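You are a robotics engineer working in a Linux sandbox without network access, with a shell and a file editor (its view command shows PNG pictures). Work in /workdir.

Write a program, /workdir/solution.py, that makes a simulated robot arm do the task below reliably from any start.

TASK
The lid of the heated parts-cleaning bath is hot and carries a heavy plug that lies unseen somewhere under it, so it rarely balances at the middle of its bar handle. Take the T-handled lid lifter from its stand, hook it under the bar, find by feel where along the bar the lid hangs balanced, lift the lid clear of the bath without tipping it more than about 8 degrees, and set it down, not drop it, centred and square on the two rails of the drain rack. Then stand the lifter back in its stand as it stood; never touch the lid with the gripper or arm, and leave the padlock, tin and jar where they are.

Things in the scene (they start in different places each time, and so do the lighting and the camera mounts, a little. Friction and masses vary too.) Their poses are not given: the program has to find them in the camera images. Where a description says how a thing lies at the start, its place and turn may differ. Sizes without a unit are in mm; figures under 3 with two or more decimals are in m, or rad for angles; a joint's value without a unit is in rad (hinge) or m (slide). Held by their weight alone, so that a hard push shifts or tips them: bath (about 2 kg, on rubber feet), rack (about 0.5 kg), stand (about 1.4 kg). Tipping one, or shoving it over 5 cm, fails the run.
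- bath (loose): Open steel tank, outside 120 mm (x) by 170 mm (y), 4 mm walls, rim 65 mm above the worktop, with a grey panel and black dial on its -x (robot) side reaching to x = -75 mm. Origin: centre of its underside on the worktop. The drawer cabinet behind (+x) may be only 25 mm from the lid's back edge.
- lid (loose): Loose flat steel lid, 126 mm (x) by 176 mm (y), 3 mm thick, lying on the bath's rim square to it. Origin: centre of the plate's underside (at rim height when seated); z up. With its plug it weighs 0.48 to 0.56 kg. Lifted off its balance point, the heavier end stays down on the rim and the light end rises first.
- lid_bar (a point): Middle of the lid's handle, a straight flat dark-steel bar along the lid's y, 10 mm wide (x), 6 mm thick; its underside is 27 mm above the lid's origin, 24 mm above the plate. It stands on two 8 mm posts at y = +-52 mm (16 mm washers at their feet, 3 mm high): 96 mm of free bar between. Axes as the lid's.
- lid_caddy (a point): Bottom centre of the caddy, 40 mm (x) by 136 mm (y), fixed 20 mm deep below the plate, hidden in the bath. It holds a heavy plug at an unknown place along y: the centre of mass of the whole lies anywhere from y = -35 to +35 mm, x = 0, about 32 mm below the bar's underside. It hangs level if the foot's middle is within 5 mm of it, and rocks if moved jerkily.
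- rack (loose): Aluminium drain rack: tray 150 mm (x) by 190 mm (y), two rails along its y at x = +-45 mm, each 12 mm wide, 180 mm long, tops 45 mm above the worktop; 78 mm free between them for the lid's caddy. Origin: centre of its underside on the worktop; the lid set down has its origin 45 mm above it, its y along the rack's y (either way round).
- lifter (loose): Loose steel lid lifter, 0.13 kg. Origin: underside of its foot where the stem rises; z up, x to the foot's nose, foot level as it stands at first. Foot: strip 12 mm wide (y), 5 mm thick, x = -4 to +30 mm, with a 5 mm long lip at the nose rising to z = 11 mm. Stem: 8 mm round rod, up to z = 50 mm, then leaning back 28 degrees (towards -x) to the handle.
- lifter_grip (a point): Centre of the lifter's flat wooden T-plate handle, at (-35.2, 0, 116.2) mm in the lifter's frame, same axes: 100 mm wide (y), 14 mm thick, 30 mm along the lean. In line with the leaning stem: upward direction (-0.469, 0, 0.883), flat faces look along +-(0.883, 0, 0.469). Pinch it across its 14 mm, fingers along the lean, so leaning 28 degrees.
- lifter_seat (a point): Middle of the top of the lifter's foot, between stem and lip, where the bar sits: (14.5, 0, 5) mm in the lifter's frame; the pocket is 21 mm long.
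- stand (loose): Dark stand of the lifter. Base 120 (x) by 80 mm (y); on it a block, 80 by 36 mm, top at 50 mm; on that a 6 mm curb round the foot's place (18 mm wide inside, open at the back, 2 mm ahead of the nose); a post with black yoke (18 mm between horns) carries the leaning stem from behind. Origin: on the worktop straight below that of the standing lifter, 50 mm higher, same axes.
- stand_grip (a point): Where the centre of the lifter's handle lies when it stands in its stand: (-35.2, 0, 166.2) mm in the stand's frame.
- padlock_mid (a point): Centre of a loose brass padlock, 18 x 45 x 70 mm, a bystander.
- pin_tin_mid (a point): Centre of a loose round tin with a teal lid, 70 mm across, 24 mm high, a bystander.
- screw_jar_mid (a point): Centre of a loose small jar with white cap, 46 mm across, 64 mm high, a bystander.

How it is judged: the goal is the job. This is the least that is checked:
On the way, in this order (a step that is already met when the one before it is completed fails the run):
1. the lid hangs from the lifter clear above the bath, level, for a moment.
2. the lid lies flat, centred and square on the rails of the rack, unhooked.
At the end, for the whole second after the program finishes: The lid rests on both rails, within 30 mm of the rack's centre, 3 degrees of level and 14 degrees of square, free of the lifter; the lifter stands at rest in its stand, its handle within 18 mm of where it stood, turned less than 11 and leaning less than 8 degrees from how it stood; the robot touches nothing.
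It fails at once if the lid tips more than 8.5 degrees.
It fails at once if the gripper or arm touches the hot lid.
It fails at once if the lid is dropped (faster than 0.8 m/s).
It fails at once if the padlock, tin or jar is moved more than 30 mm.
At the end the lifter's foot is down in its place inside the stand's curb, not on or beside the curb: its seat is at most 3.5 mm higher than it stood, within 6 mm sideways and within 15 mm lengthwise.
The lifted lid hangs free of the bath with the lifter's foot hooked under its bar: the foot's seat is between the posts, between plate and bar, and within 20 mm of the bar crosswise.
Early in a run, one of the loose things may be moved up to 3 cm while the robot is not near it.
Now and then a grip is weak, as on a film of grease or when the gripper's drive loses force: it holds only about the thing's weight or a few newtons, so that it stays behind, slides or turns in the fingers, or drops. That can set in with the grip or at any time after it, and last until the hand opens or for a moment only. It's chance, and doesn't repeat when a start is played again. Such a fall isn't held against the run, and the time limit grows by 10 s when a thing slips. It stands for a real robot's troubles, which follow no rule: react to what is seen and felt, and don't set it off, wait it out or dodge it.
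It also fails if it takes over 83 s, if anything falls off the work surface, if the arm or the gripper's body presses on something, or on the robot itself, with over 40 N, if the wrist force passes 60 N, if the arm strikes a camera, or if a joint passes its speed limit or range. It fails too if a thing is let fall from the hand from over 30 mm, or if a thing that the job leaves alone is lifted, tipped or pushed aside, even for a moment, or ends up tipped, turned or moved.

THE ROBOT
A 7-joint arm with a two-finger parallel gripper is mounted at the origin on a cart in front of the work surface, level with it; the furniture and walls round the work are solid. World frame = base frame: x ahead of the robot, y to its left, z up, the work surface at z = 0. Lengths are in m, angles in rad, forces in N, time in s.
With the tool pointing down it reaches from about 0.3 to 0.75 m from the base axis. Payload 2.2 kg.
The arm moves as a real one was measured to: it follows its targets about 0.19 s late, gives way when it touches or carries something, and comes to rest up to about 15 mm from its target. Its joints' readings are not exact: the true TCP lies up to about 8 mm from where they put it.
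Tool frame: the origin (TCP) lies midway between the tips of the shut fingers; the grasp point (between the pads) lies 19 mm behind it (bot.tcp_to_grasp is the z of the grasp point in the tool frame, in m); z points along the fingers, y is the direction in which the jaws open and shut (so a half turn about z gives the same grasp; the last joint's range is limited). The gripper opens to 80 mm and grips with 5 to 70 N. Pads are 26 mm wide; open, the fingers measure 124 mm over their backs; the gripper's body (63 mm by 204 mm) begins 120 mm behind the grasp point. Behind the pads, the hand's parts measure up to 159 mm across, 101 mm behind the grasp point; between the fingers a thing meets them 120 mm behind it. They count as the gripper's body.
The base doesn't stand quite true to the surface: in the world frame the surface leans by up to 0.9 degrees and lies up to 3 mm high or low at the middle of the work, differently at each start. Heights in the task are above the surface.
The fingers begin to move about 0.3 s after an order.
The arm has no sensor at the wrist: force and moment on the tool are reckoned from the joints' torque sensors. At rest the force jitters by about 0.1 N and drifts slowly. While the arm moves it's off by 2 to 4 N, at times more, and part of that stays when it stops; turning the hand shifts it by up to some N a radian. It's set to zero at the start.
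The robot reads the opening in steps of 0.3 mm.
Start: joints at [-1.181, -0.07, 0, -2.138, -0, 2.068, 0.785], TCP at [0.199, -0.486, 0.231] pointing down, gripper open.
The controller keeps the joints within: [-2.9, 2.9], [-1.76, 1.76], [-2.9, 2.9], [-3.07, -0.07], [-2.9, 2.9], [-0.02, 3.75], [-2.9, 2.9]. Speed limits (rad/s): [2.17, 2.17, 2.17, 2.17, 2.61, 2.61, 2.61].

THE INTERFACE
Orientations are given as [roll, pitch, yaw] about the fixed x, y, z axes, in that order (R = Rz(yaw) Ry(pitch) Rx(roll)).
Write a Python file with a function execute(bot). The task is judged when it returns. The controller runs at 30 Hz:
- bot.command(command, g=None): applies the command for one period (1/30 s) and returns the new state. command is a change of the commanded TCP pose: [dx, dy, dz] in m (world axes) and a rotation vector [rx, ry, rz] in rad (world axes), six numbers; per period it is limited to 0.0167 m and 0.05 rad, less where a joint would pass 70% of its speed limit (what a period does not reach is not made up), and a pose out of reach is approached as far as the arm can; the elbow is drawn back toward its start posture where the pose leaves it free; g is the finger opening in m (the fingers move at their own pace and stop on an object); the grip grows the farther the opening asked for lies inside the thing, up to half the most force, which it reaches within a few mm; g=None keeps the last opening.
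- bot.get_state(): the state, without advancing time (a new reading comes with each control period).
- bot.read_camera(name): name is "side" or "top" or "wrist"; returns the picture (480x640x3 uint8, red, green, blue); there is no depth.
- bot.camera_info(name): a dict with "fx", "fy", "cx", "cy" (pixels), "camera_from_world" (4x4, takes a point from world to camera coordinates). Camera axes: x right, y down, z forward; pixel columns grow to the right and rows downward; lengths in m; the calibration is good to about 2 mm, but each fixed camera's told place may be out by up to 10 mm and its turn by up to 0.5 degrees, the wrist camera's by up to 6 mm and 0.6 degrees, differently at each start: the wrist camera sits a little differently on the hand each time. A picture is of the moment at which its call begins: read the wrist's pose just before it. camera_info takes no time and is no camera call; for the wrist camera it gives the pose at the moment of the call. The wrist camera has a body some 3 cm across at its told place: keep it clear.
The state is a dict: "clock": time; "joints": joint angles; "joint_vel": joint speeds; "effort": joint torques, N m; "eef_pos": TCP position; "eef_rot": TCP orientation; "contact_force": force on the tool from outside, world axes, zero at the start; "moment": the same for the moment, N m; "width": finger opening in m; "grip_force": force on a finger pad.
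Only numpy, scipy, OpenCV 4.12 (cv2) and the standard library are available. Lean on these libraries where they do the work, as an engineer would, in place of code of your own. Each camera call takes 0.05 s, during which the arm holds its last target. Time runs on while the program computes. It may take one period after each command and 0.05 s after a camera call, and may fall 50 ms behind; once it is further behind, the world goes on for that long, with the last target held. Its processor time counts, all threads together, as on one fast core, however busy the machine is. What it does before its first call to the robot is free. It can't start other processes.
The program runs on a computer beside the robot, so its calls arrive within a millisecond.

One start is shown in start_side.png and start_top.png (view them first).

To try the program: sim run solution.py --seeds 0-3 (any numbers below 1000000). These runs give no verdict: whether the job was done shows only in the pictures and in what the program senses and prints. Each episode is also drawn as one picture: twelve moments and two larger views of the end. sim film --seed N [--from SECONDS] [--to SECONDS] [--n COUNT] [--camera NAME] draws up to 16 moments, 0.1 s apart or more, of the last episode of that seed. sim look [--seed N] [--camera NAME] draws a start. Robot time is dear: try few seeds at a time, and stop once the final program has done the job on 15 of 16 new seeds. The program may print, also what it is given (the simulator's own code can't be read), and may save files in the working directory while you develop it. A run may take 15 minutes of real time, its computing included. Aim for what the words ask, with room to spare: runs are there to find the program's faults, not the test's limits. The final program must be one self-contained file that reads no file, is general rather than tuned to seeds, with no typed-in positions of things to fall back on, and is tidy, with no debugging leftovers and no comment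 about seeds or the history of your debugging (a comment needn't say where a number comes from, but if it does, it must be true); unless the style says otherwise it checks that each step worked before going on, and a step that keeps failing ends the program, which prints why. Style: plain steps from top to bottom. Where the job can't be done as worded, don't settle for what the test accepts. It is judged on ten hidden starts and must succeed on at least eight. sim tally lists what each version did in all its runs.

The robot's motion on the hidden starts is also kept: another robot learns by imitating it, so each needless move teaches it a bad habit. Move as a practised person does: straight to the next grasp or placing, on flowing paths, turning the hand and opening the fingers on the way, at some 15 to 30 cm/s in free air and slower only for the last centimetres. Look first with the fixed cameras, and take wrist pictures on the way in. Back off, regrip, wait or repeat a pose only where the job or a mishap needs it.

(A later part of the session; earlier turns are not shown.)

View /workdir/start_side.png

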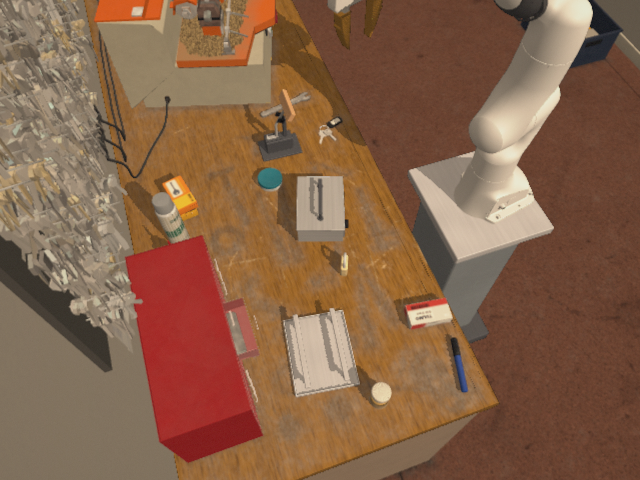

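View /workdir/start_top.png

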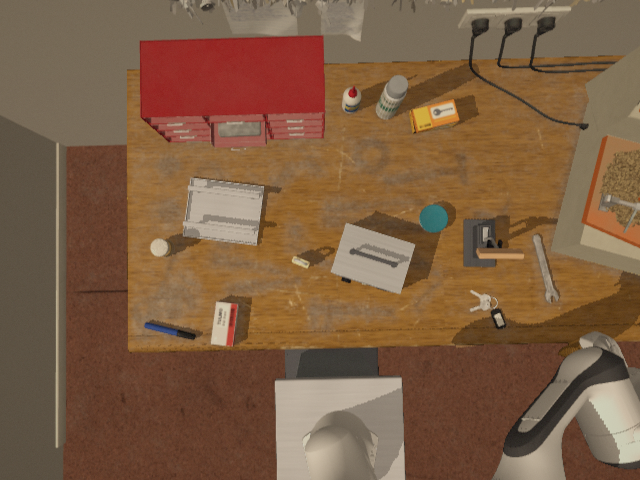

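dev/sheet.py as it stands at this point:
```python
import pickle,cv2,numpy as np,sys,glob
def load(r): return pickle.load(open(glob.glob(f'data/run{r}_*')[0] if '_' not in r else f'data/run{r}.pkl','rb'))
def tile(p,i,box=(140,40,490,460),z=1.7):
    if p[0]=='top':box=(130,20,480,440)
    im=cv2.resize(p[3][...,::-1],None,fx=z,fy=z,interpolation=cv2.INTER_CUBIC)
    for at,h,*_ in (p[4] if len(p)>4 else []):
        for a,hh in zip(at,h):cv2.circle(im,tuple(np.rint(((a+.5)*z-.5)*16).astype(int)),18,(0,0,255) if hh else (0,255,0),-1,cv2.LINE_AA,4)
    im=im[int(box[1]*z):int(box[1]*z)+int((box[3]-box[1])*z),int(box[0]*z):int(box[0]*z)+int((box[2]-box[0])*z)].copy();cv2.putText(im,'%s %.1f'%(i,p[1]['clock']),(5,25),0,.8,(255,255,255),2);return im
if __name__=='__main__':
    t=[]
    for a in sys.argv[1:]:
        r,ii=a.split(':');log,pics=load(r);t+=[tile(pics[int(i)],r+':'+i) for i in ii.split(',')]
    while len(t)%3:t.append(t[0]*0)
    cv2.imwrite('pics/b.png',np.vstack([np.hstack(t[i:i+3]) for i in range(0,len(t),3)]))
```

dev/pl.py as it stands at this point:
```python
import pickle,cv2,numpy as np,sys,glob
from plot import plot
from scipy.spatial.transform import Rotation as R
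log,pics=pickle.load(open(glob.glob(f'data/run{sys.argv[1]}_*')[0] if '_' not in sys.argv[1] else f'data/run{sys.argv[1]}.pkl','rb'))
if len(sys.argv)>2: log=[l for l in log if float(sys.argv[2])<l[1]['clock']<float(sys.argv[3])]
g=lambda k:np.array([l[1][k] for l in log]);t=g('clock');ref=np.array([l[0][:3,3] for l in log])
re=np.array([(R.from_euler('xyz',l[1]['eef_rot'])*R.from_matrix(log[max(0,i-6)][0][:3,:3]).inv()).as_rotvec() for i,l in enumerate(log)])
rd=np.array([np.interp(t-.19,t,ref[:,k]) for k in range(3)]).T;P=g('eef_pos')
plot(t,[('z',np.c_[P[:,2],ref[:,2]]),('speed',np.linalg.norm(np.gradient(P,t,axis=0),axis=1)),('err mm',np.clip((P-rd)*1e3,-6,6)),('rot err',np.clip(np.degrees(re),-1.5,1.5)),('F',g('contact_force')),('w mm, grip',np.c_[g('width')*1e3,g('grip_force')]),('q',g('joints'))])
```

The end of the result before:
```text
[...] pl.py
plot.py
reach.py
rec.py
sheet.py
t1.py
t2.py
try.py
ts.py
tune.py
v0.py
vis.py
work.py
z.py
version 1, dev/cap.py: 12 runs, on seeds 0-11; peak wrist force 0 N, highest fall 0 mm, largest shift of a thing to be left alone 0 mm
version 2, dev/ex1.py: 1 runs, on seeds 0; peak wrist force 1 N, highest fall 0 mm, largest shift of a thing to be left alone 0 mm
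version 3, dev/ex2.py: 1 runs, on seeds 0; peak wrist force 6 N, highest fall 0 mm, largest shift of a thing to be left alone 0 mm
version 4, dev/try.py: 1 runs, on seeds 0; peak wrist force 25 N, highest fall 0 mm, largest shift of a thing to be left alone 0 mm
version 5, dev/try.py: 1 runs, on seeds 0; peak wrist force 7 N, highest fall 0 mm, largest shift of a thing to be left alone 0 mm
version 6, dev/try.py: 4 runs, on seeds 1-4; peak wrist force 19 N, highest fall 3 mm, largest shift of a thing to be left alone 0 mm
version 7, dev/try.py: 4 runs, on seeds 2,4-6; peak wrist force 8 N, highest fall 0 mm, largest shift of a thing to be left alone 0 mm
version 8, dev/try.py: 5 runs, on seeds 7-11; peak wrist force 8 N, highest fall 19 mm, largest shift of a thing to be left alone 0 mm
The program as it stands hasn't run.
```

```bash
cd /workdir && export OPENBLAS_NUM_THREADS=1; python3 dev/sheet.py 5_8108:10,11,12,13,14,15; python3 dev/pl.py 5_8108 10 19; python3 - <<'E'
import sys;sys.path.insert(0,'dev')
from sheet import load
for r in ('5_8108','5_4759','5_1911','5_5475','5_5109'):
    log,pics=load(r);print(r,[(i,p[0][0],round(p[1]['clock'],1)) for i,p in enumerate(pics)])
E
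```

View /workdir/pics/b.png

View /workdir/pics/a.png

```text
5_8108 [(0, 't', 0.0), (1, 'w', 0.3), (2, 'w', 2.6), (3, 'w', 3.1), (4, 'w', 3.9), (5, 'w', 4.7), (6, 'w', 5.1), (7, 'w', 5.6), (8, 'w', 7.6), (9, 'w', 7.8), (10, 'w', 8.6), (11, 'w', 9.6), (12, 'w', 11.1), (13, 'w', 11.7), (14, 'w', 12.7), (15, 'w', 14.2), (16, 'w', 15.2), (17, 't', 15.2), (18, 't', 19.9), (19, 's', 20.0)]
5_4759 [(0, 't', 0.0), (1, 'w', 0.3), (2, 'w', 2.7), (3, 'w', 3.2), (4, 'w', 4.0), (5, 'w', 4.8), (6, 'w', 5.2), (7, 'w', 5.7), (8, 'w', 8.1), (9, 'w', 8.4), (10, 'w', 9.2), (11, 'w', 10.2), (12, 'w', 11.7), (13, 'w', 13.3), (14, 'w', 16.3), (15, 'w', 17.1), (16, 'w', 19.1), (17, 'w', 19.6), (18, 'w', 20.4), (19, 'w', 21.2), (20, 'w', 21.6), (21, 'w', 22.1), (22, 'w', 24.4), (23, 'w', 24.8), (24, 'w', 25.5), (25, 'w', 26.5), (26, 'w', 27.9), (27, 'w', 28.8), (28, 'w', 30.2), (29, 'w', 31.2), (30, 't', 31.2), (31, 'w', 34.5), (32, 'w', 35.7), (33, 'w', 37.9), (34, 'w', 38.6), (35, 'w', 41.3), (36, 't', 41.3), (37, 's', 41.4)]
5_1911 [(0, 't', 0.0), (1, 'w', 0.3), (2, 'w', 2.8), (3, 'w', 3.4), (4, 'w', 4.1), (5, 'w', 5.0), (6, 'w', 5.4), (7, 'w', 5.9), (8, 'w', 7.8), (9, 'w', 8.1), (10, 'w', 8.8), (11, 'w', 9.8), (12, 'w', 11.8), (13, 'w', 12.3), (14, 'w', 13.2), (15, 'w', 15.1), (16, 'w', 15.7), (17, 'w', 16.7), (18, 'w', 18.1), (19, 'w', 18.7), (20, 'w', 19.6), (21, 't', 19.7), (22, 'w', 22.4), (23, 'w', 23.7), (24, 'w', 27.0), (25, 'w', 27.8), (26, 'w', 28.6), (27, 'w', 31.4), (28, 't', 31.4), (29, 's', 31.5)]
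5_5475 [(0, 't', 0.0), (1, 'w', 0.3), (2, 'w', 2.6), (3, 'w', 3.1), (4, 'w', 4.0), (5, 'w', 4.8), (6, 'w', 5.2), (7, 'w', 5.7), (8, 'w', 7.6), (9, 'w', 7.9), (10, 'w', 8.7), (11, 'w', 9.7), (12, 'w', 11.5), (13, 'w', 13.2), (14, 'w', 15.8), (15, 'w', 16.6), (16, 'w', 18.7), (17, 'w', 19.1), (18, 'w', 19.9), (19, 'w', 20.7), (20, 'w', 21.1), (21, 'w', 21.6), (22, 'w', 23.6), (23, 'w', 24.0), (24, 'w', 24.6), (25, 'w', 25.6), (26, 'w', 27.1), (27, 'w', 27.9), (28, 'w', 29.5), (29, 'w', 30.3), (30, 'w', 31.6), (31, 'w', 32.6), (32, 't', 32.7), (33, 'w', 35.7), (34, 'w', 37.0), (35, 'w', 38.9), (36, 'w', 39.6), (37, 'w', 42.2), (38, 't', 42.2), (39, 's', 42.3)]
5_5109 [(0, 't', 0.0), (1, 'w', 0.3), (2, 'w', 2.6), (3, 'w', 3.0), (4, 'w', 3.9), (5, 'w', 4.7), (6, 'w', 5.1), (7, 'w', 5.5), (8, 'w', 6.1), (9, 'w', 8.2), (10, 'w', 9.6), (11, 'w', 11.4), (12, 'w', 11.8), (13, 'w', 12.6), (14, 'w', 13.4), (15, 'w', 14.4), (16, 'w', 14.7), (17, 'w', 15.5), (18, 'w', 16.3), (19, 'w', 16.8), (20, 'w', 17.2), (21, 'w', 18.5), (22, 'w', 18.8), (23, 'w', 19.6), (24, 'w', 20.6), (25, 'w', 22.1), (26, 'w', 22.9), (27, 'w', 24.6), (28, 'w', 25.6), (29, 't', 25.7), (30, 'w', 29.4), (31, 'w', 30.6), (32, 'w', 33.9), (33, 'w', 34.7), (34, 'w', 37.1), (35, 't', 37.1), (36, 's', 37.2)]
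```

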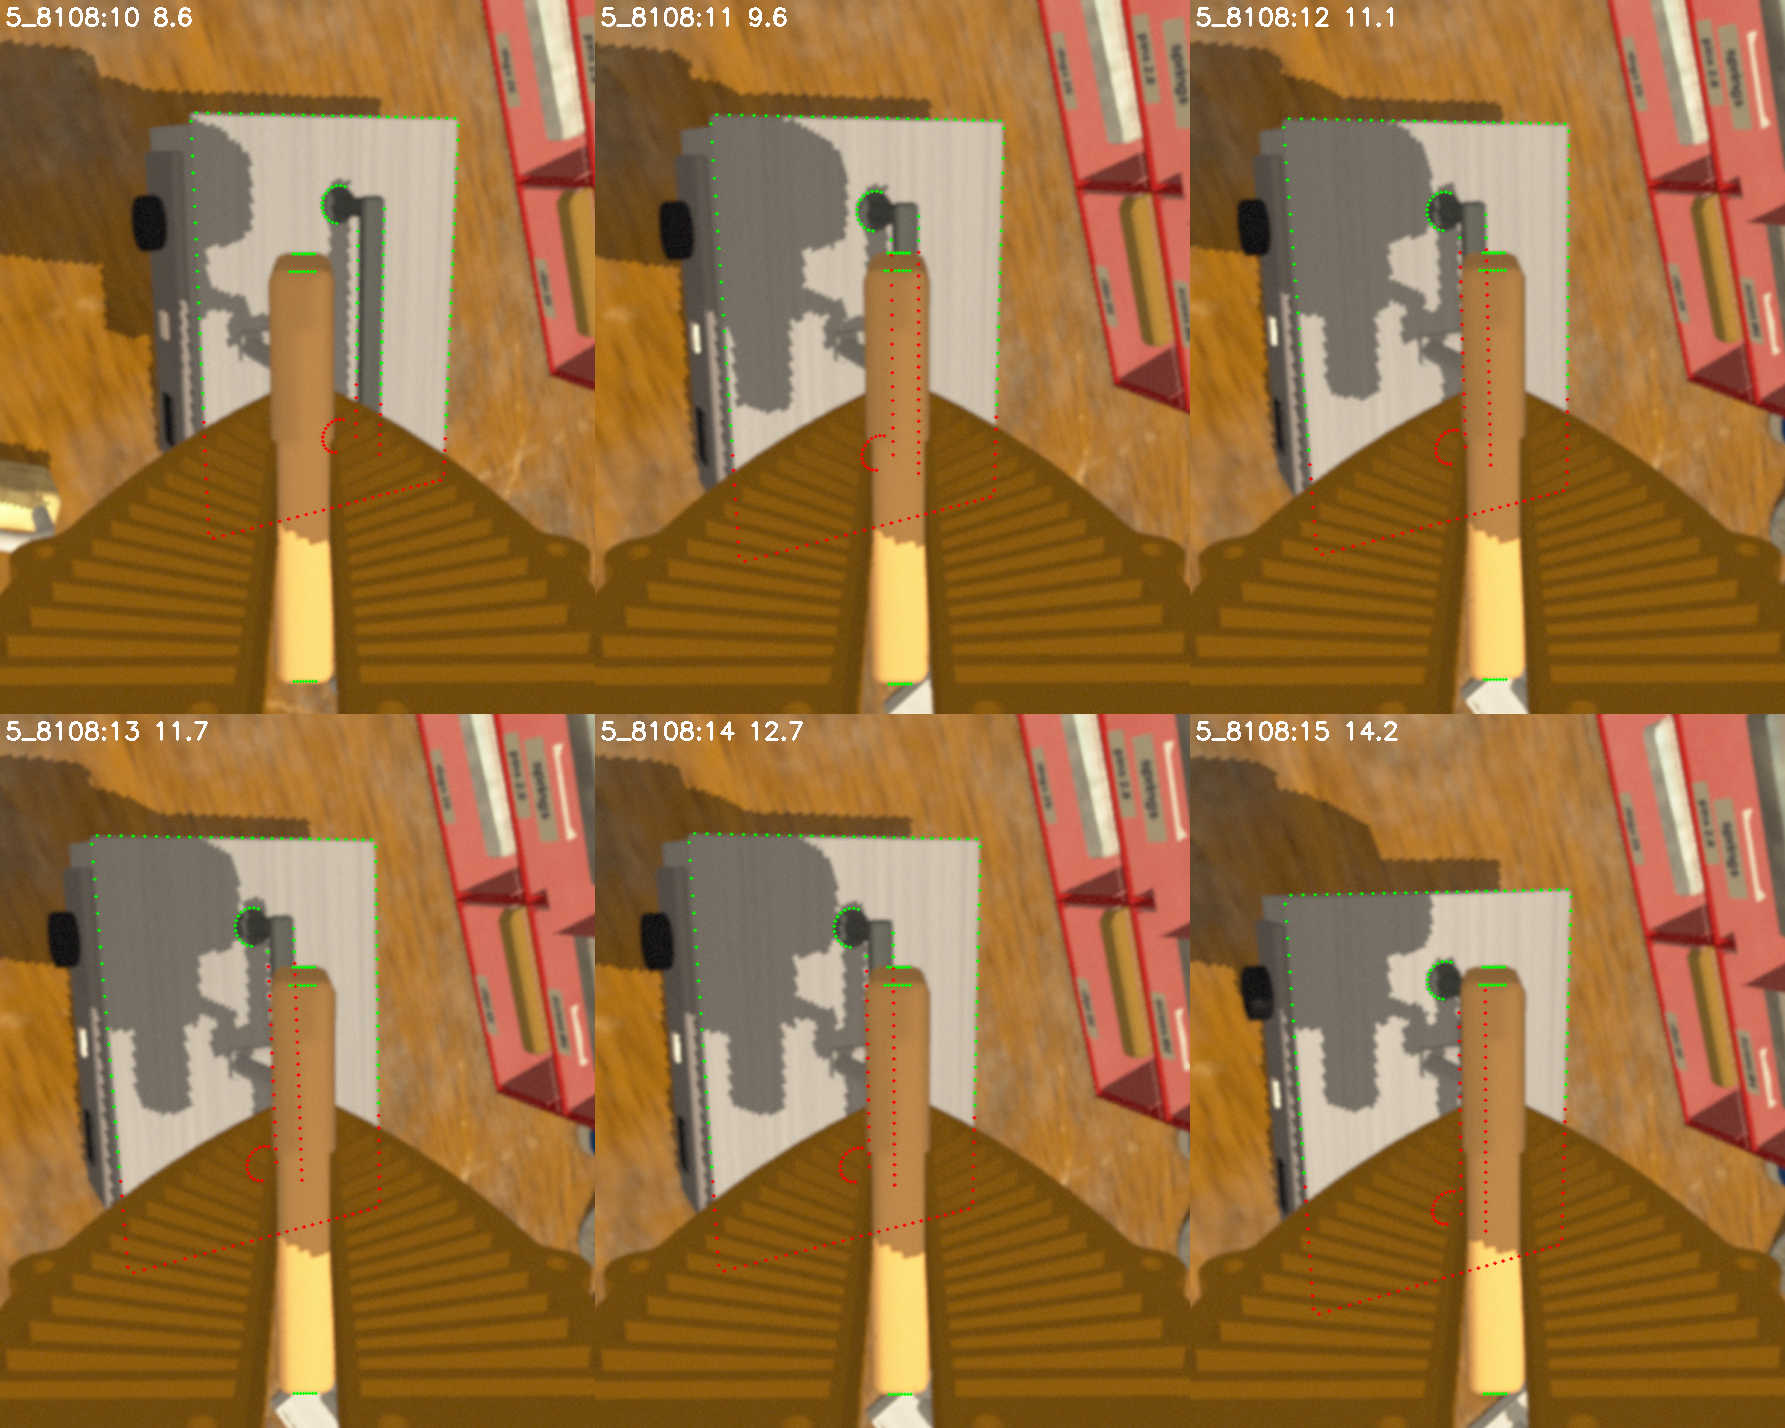

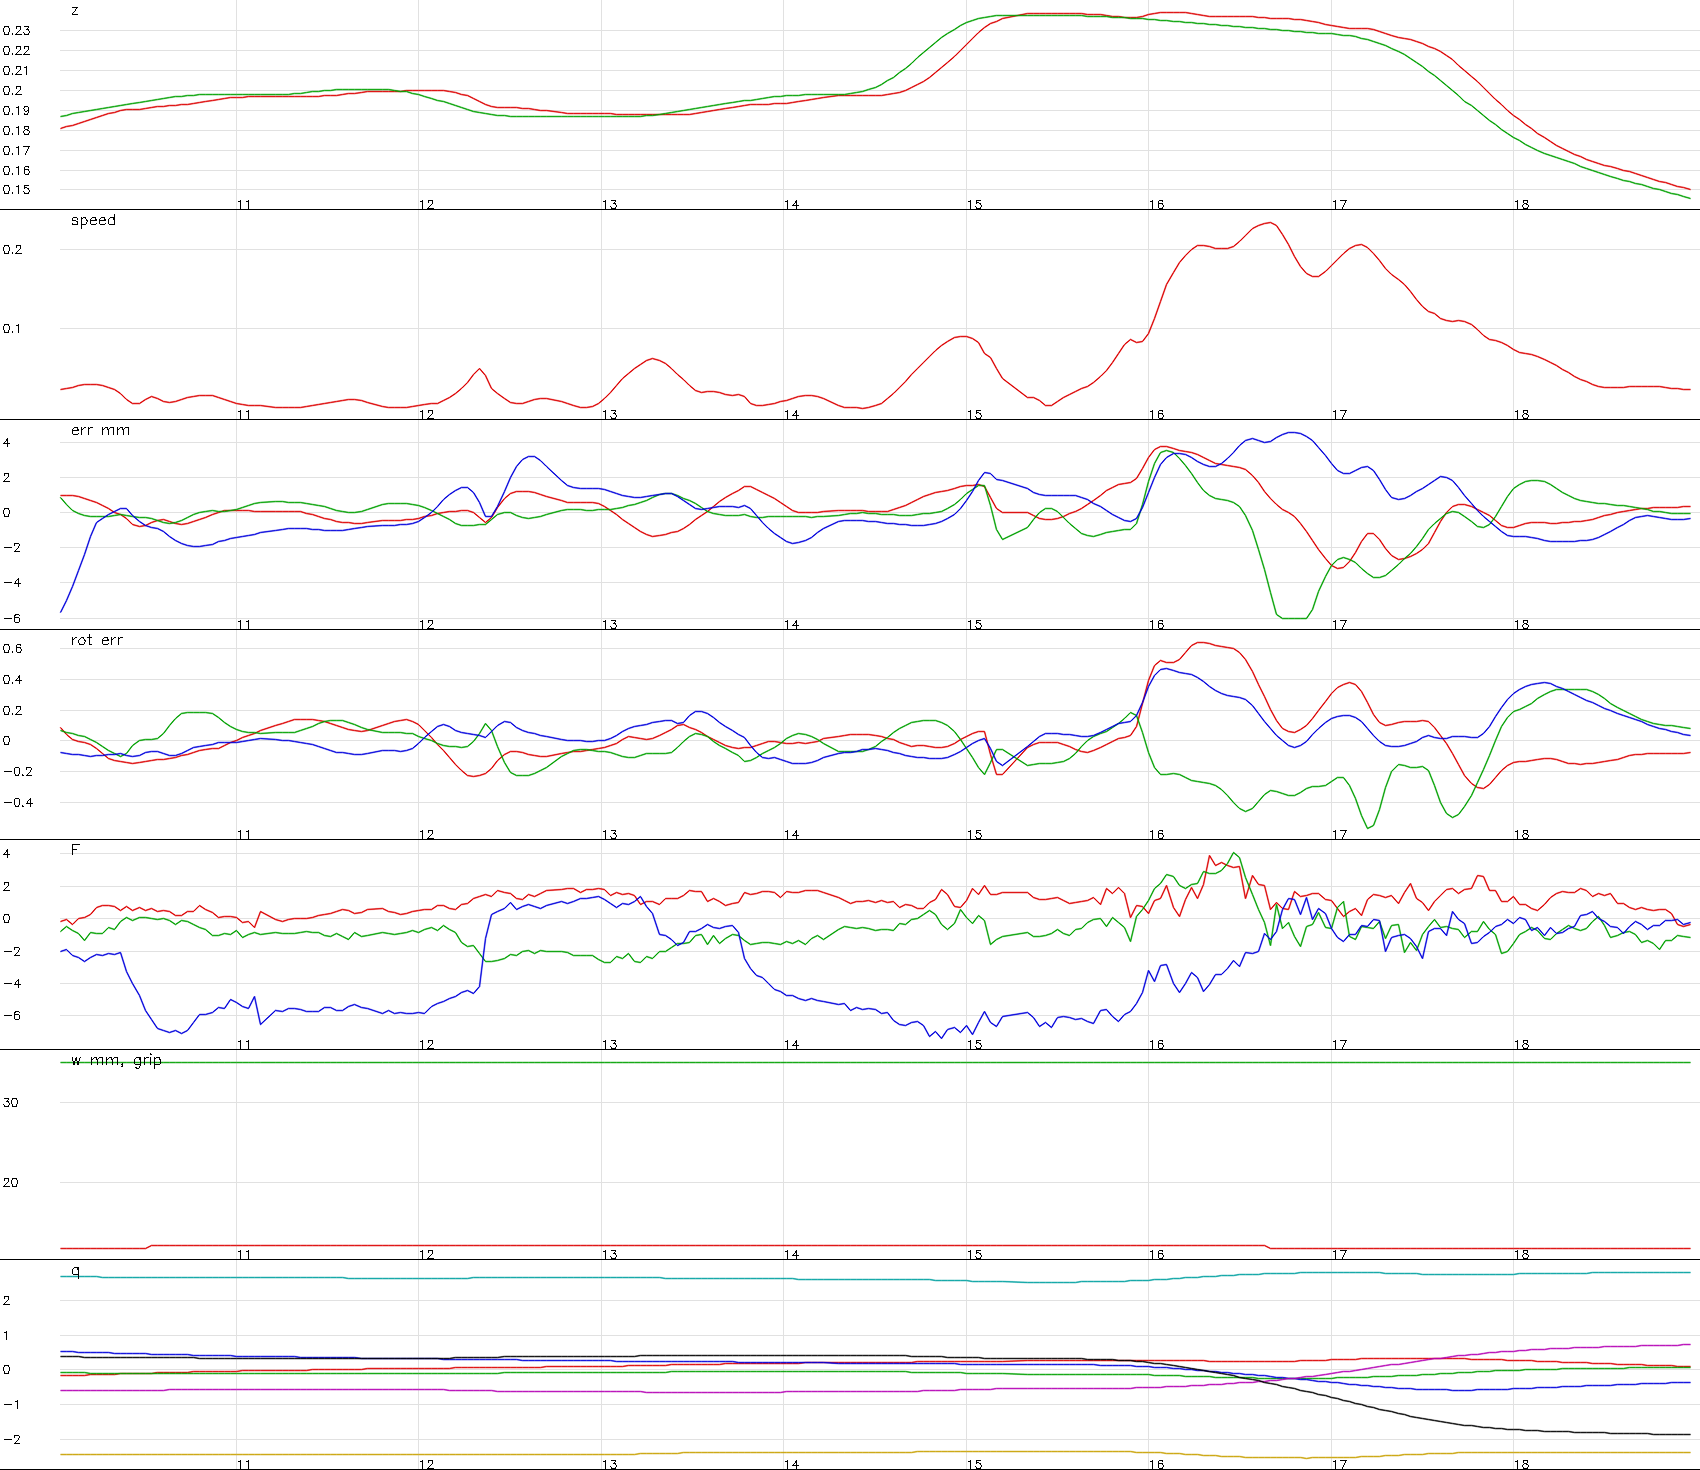

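```bash
cd /workdir && export OPENBLAS_NUM_THREADS=1; sim film --seed 10 --from 13 --to 15 --n 6 --camera side; python3 - <<'E'
import sys;sys.path.insert(0,'dev')
from sheet import load
import numpy as np,cv2
np.set_printoptions(precision=3,suppress=True)
t=[]
for r in ('5_8108','5_4759','5_1911','5_5475','5_5109','4_5893'):
    log,pics=load(r);p=pics[-1];t.append(p[3][...,::-1]);print(np.linalg.inv(p[2]['camera_from_world'])[:3,2:].T.ravel(),p[2]['fx'])
print(np.linalg.inv(pics[0][2]['camera_from_world']),pics[0][2]['fx'])
cv2.imwrite('pics/b.png',np.vstack([np.hstack(t[:3]),np.hstack(t[3:])]))
E
```

View /workdir/pics/b.png

```text
picture: /workdir/pics/part_0_10.png
[-0.199 -0.501 -0.842  0.748  0.726  1.235] 535.2701825683073
[-0.169 -0.5   -0.849  0.721  0.712  1.235] 535.2701825683073
[-0.171 -0.489 -0.856  0.713  0.678  1.237] 535.2701825683073
[-0.183 -0.504 -0.844  0.755  0.717  1.247] 535.2701825683073
[-0.185 -0.483 -0.856  0.752  0.698  1.229] 535.2701825683073
[-0.172 -0.48  -0.86   0.742  0.698  1.256] 535.2701825683073
[[-0.03  -0.997  0.067  0.403]
 [-0.999  0.031  0.014  0.035]
 [-0.016 -0.067 -0.998  1.458]
 [ 0.     0.     0.     1.   ]] 565.3553356811725
```

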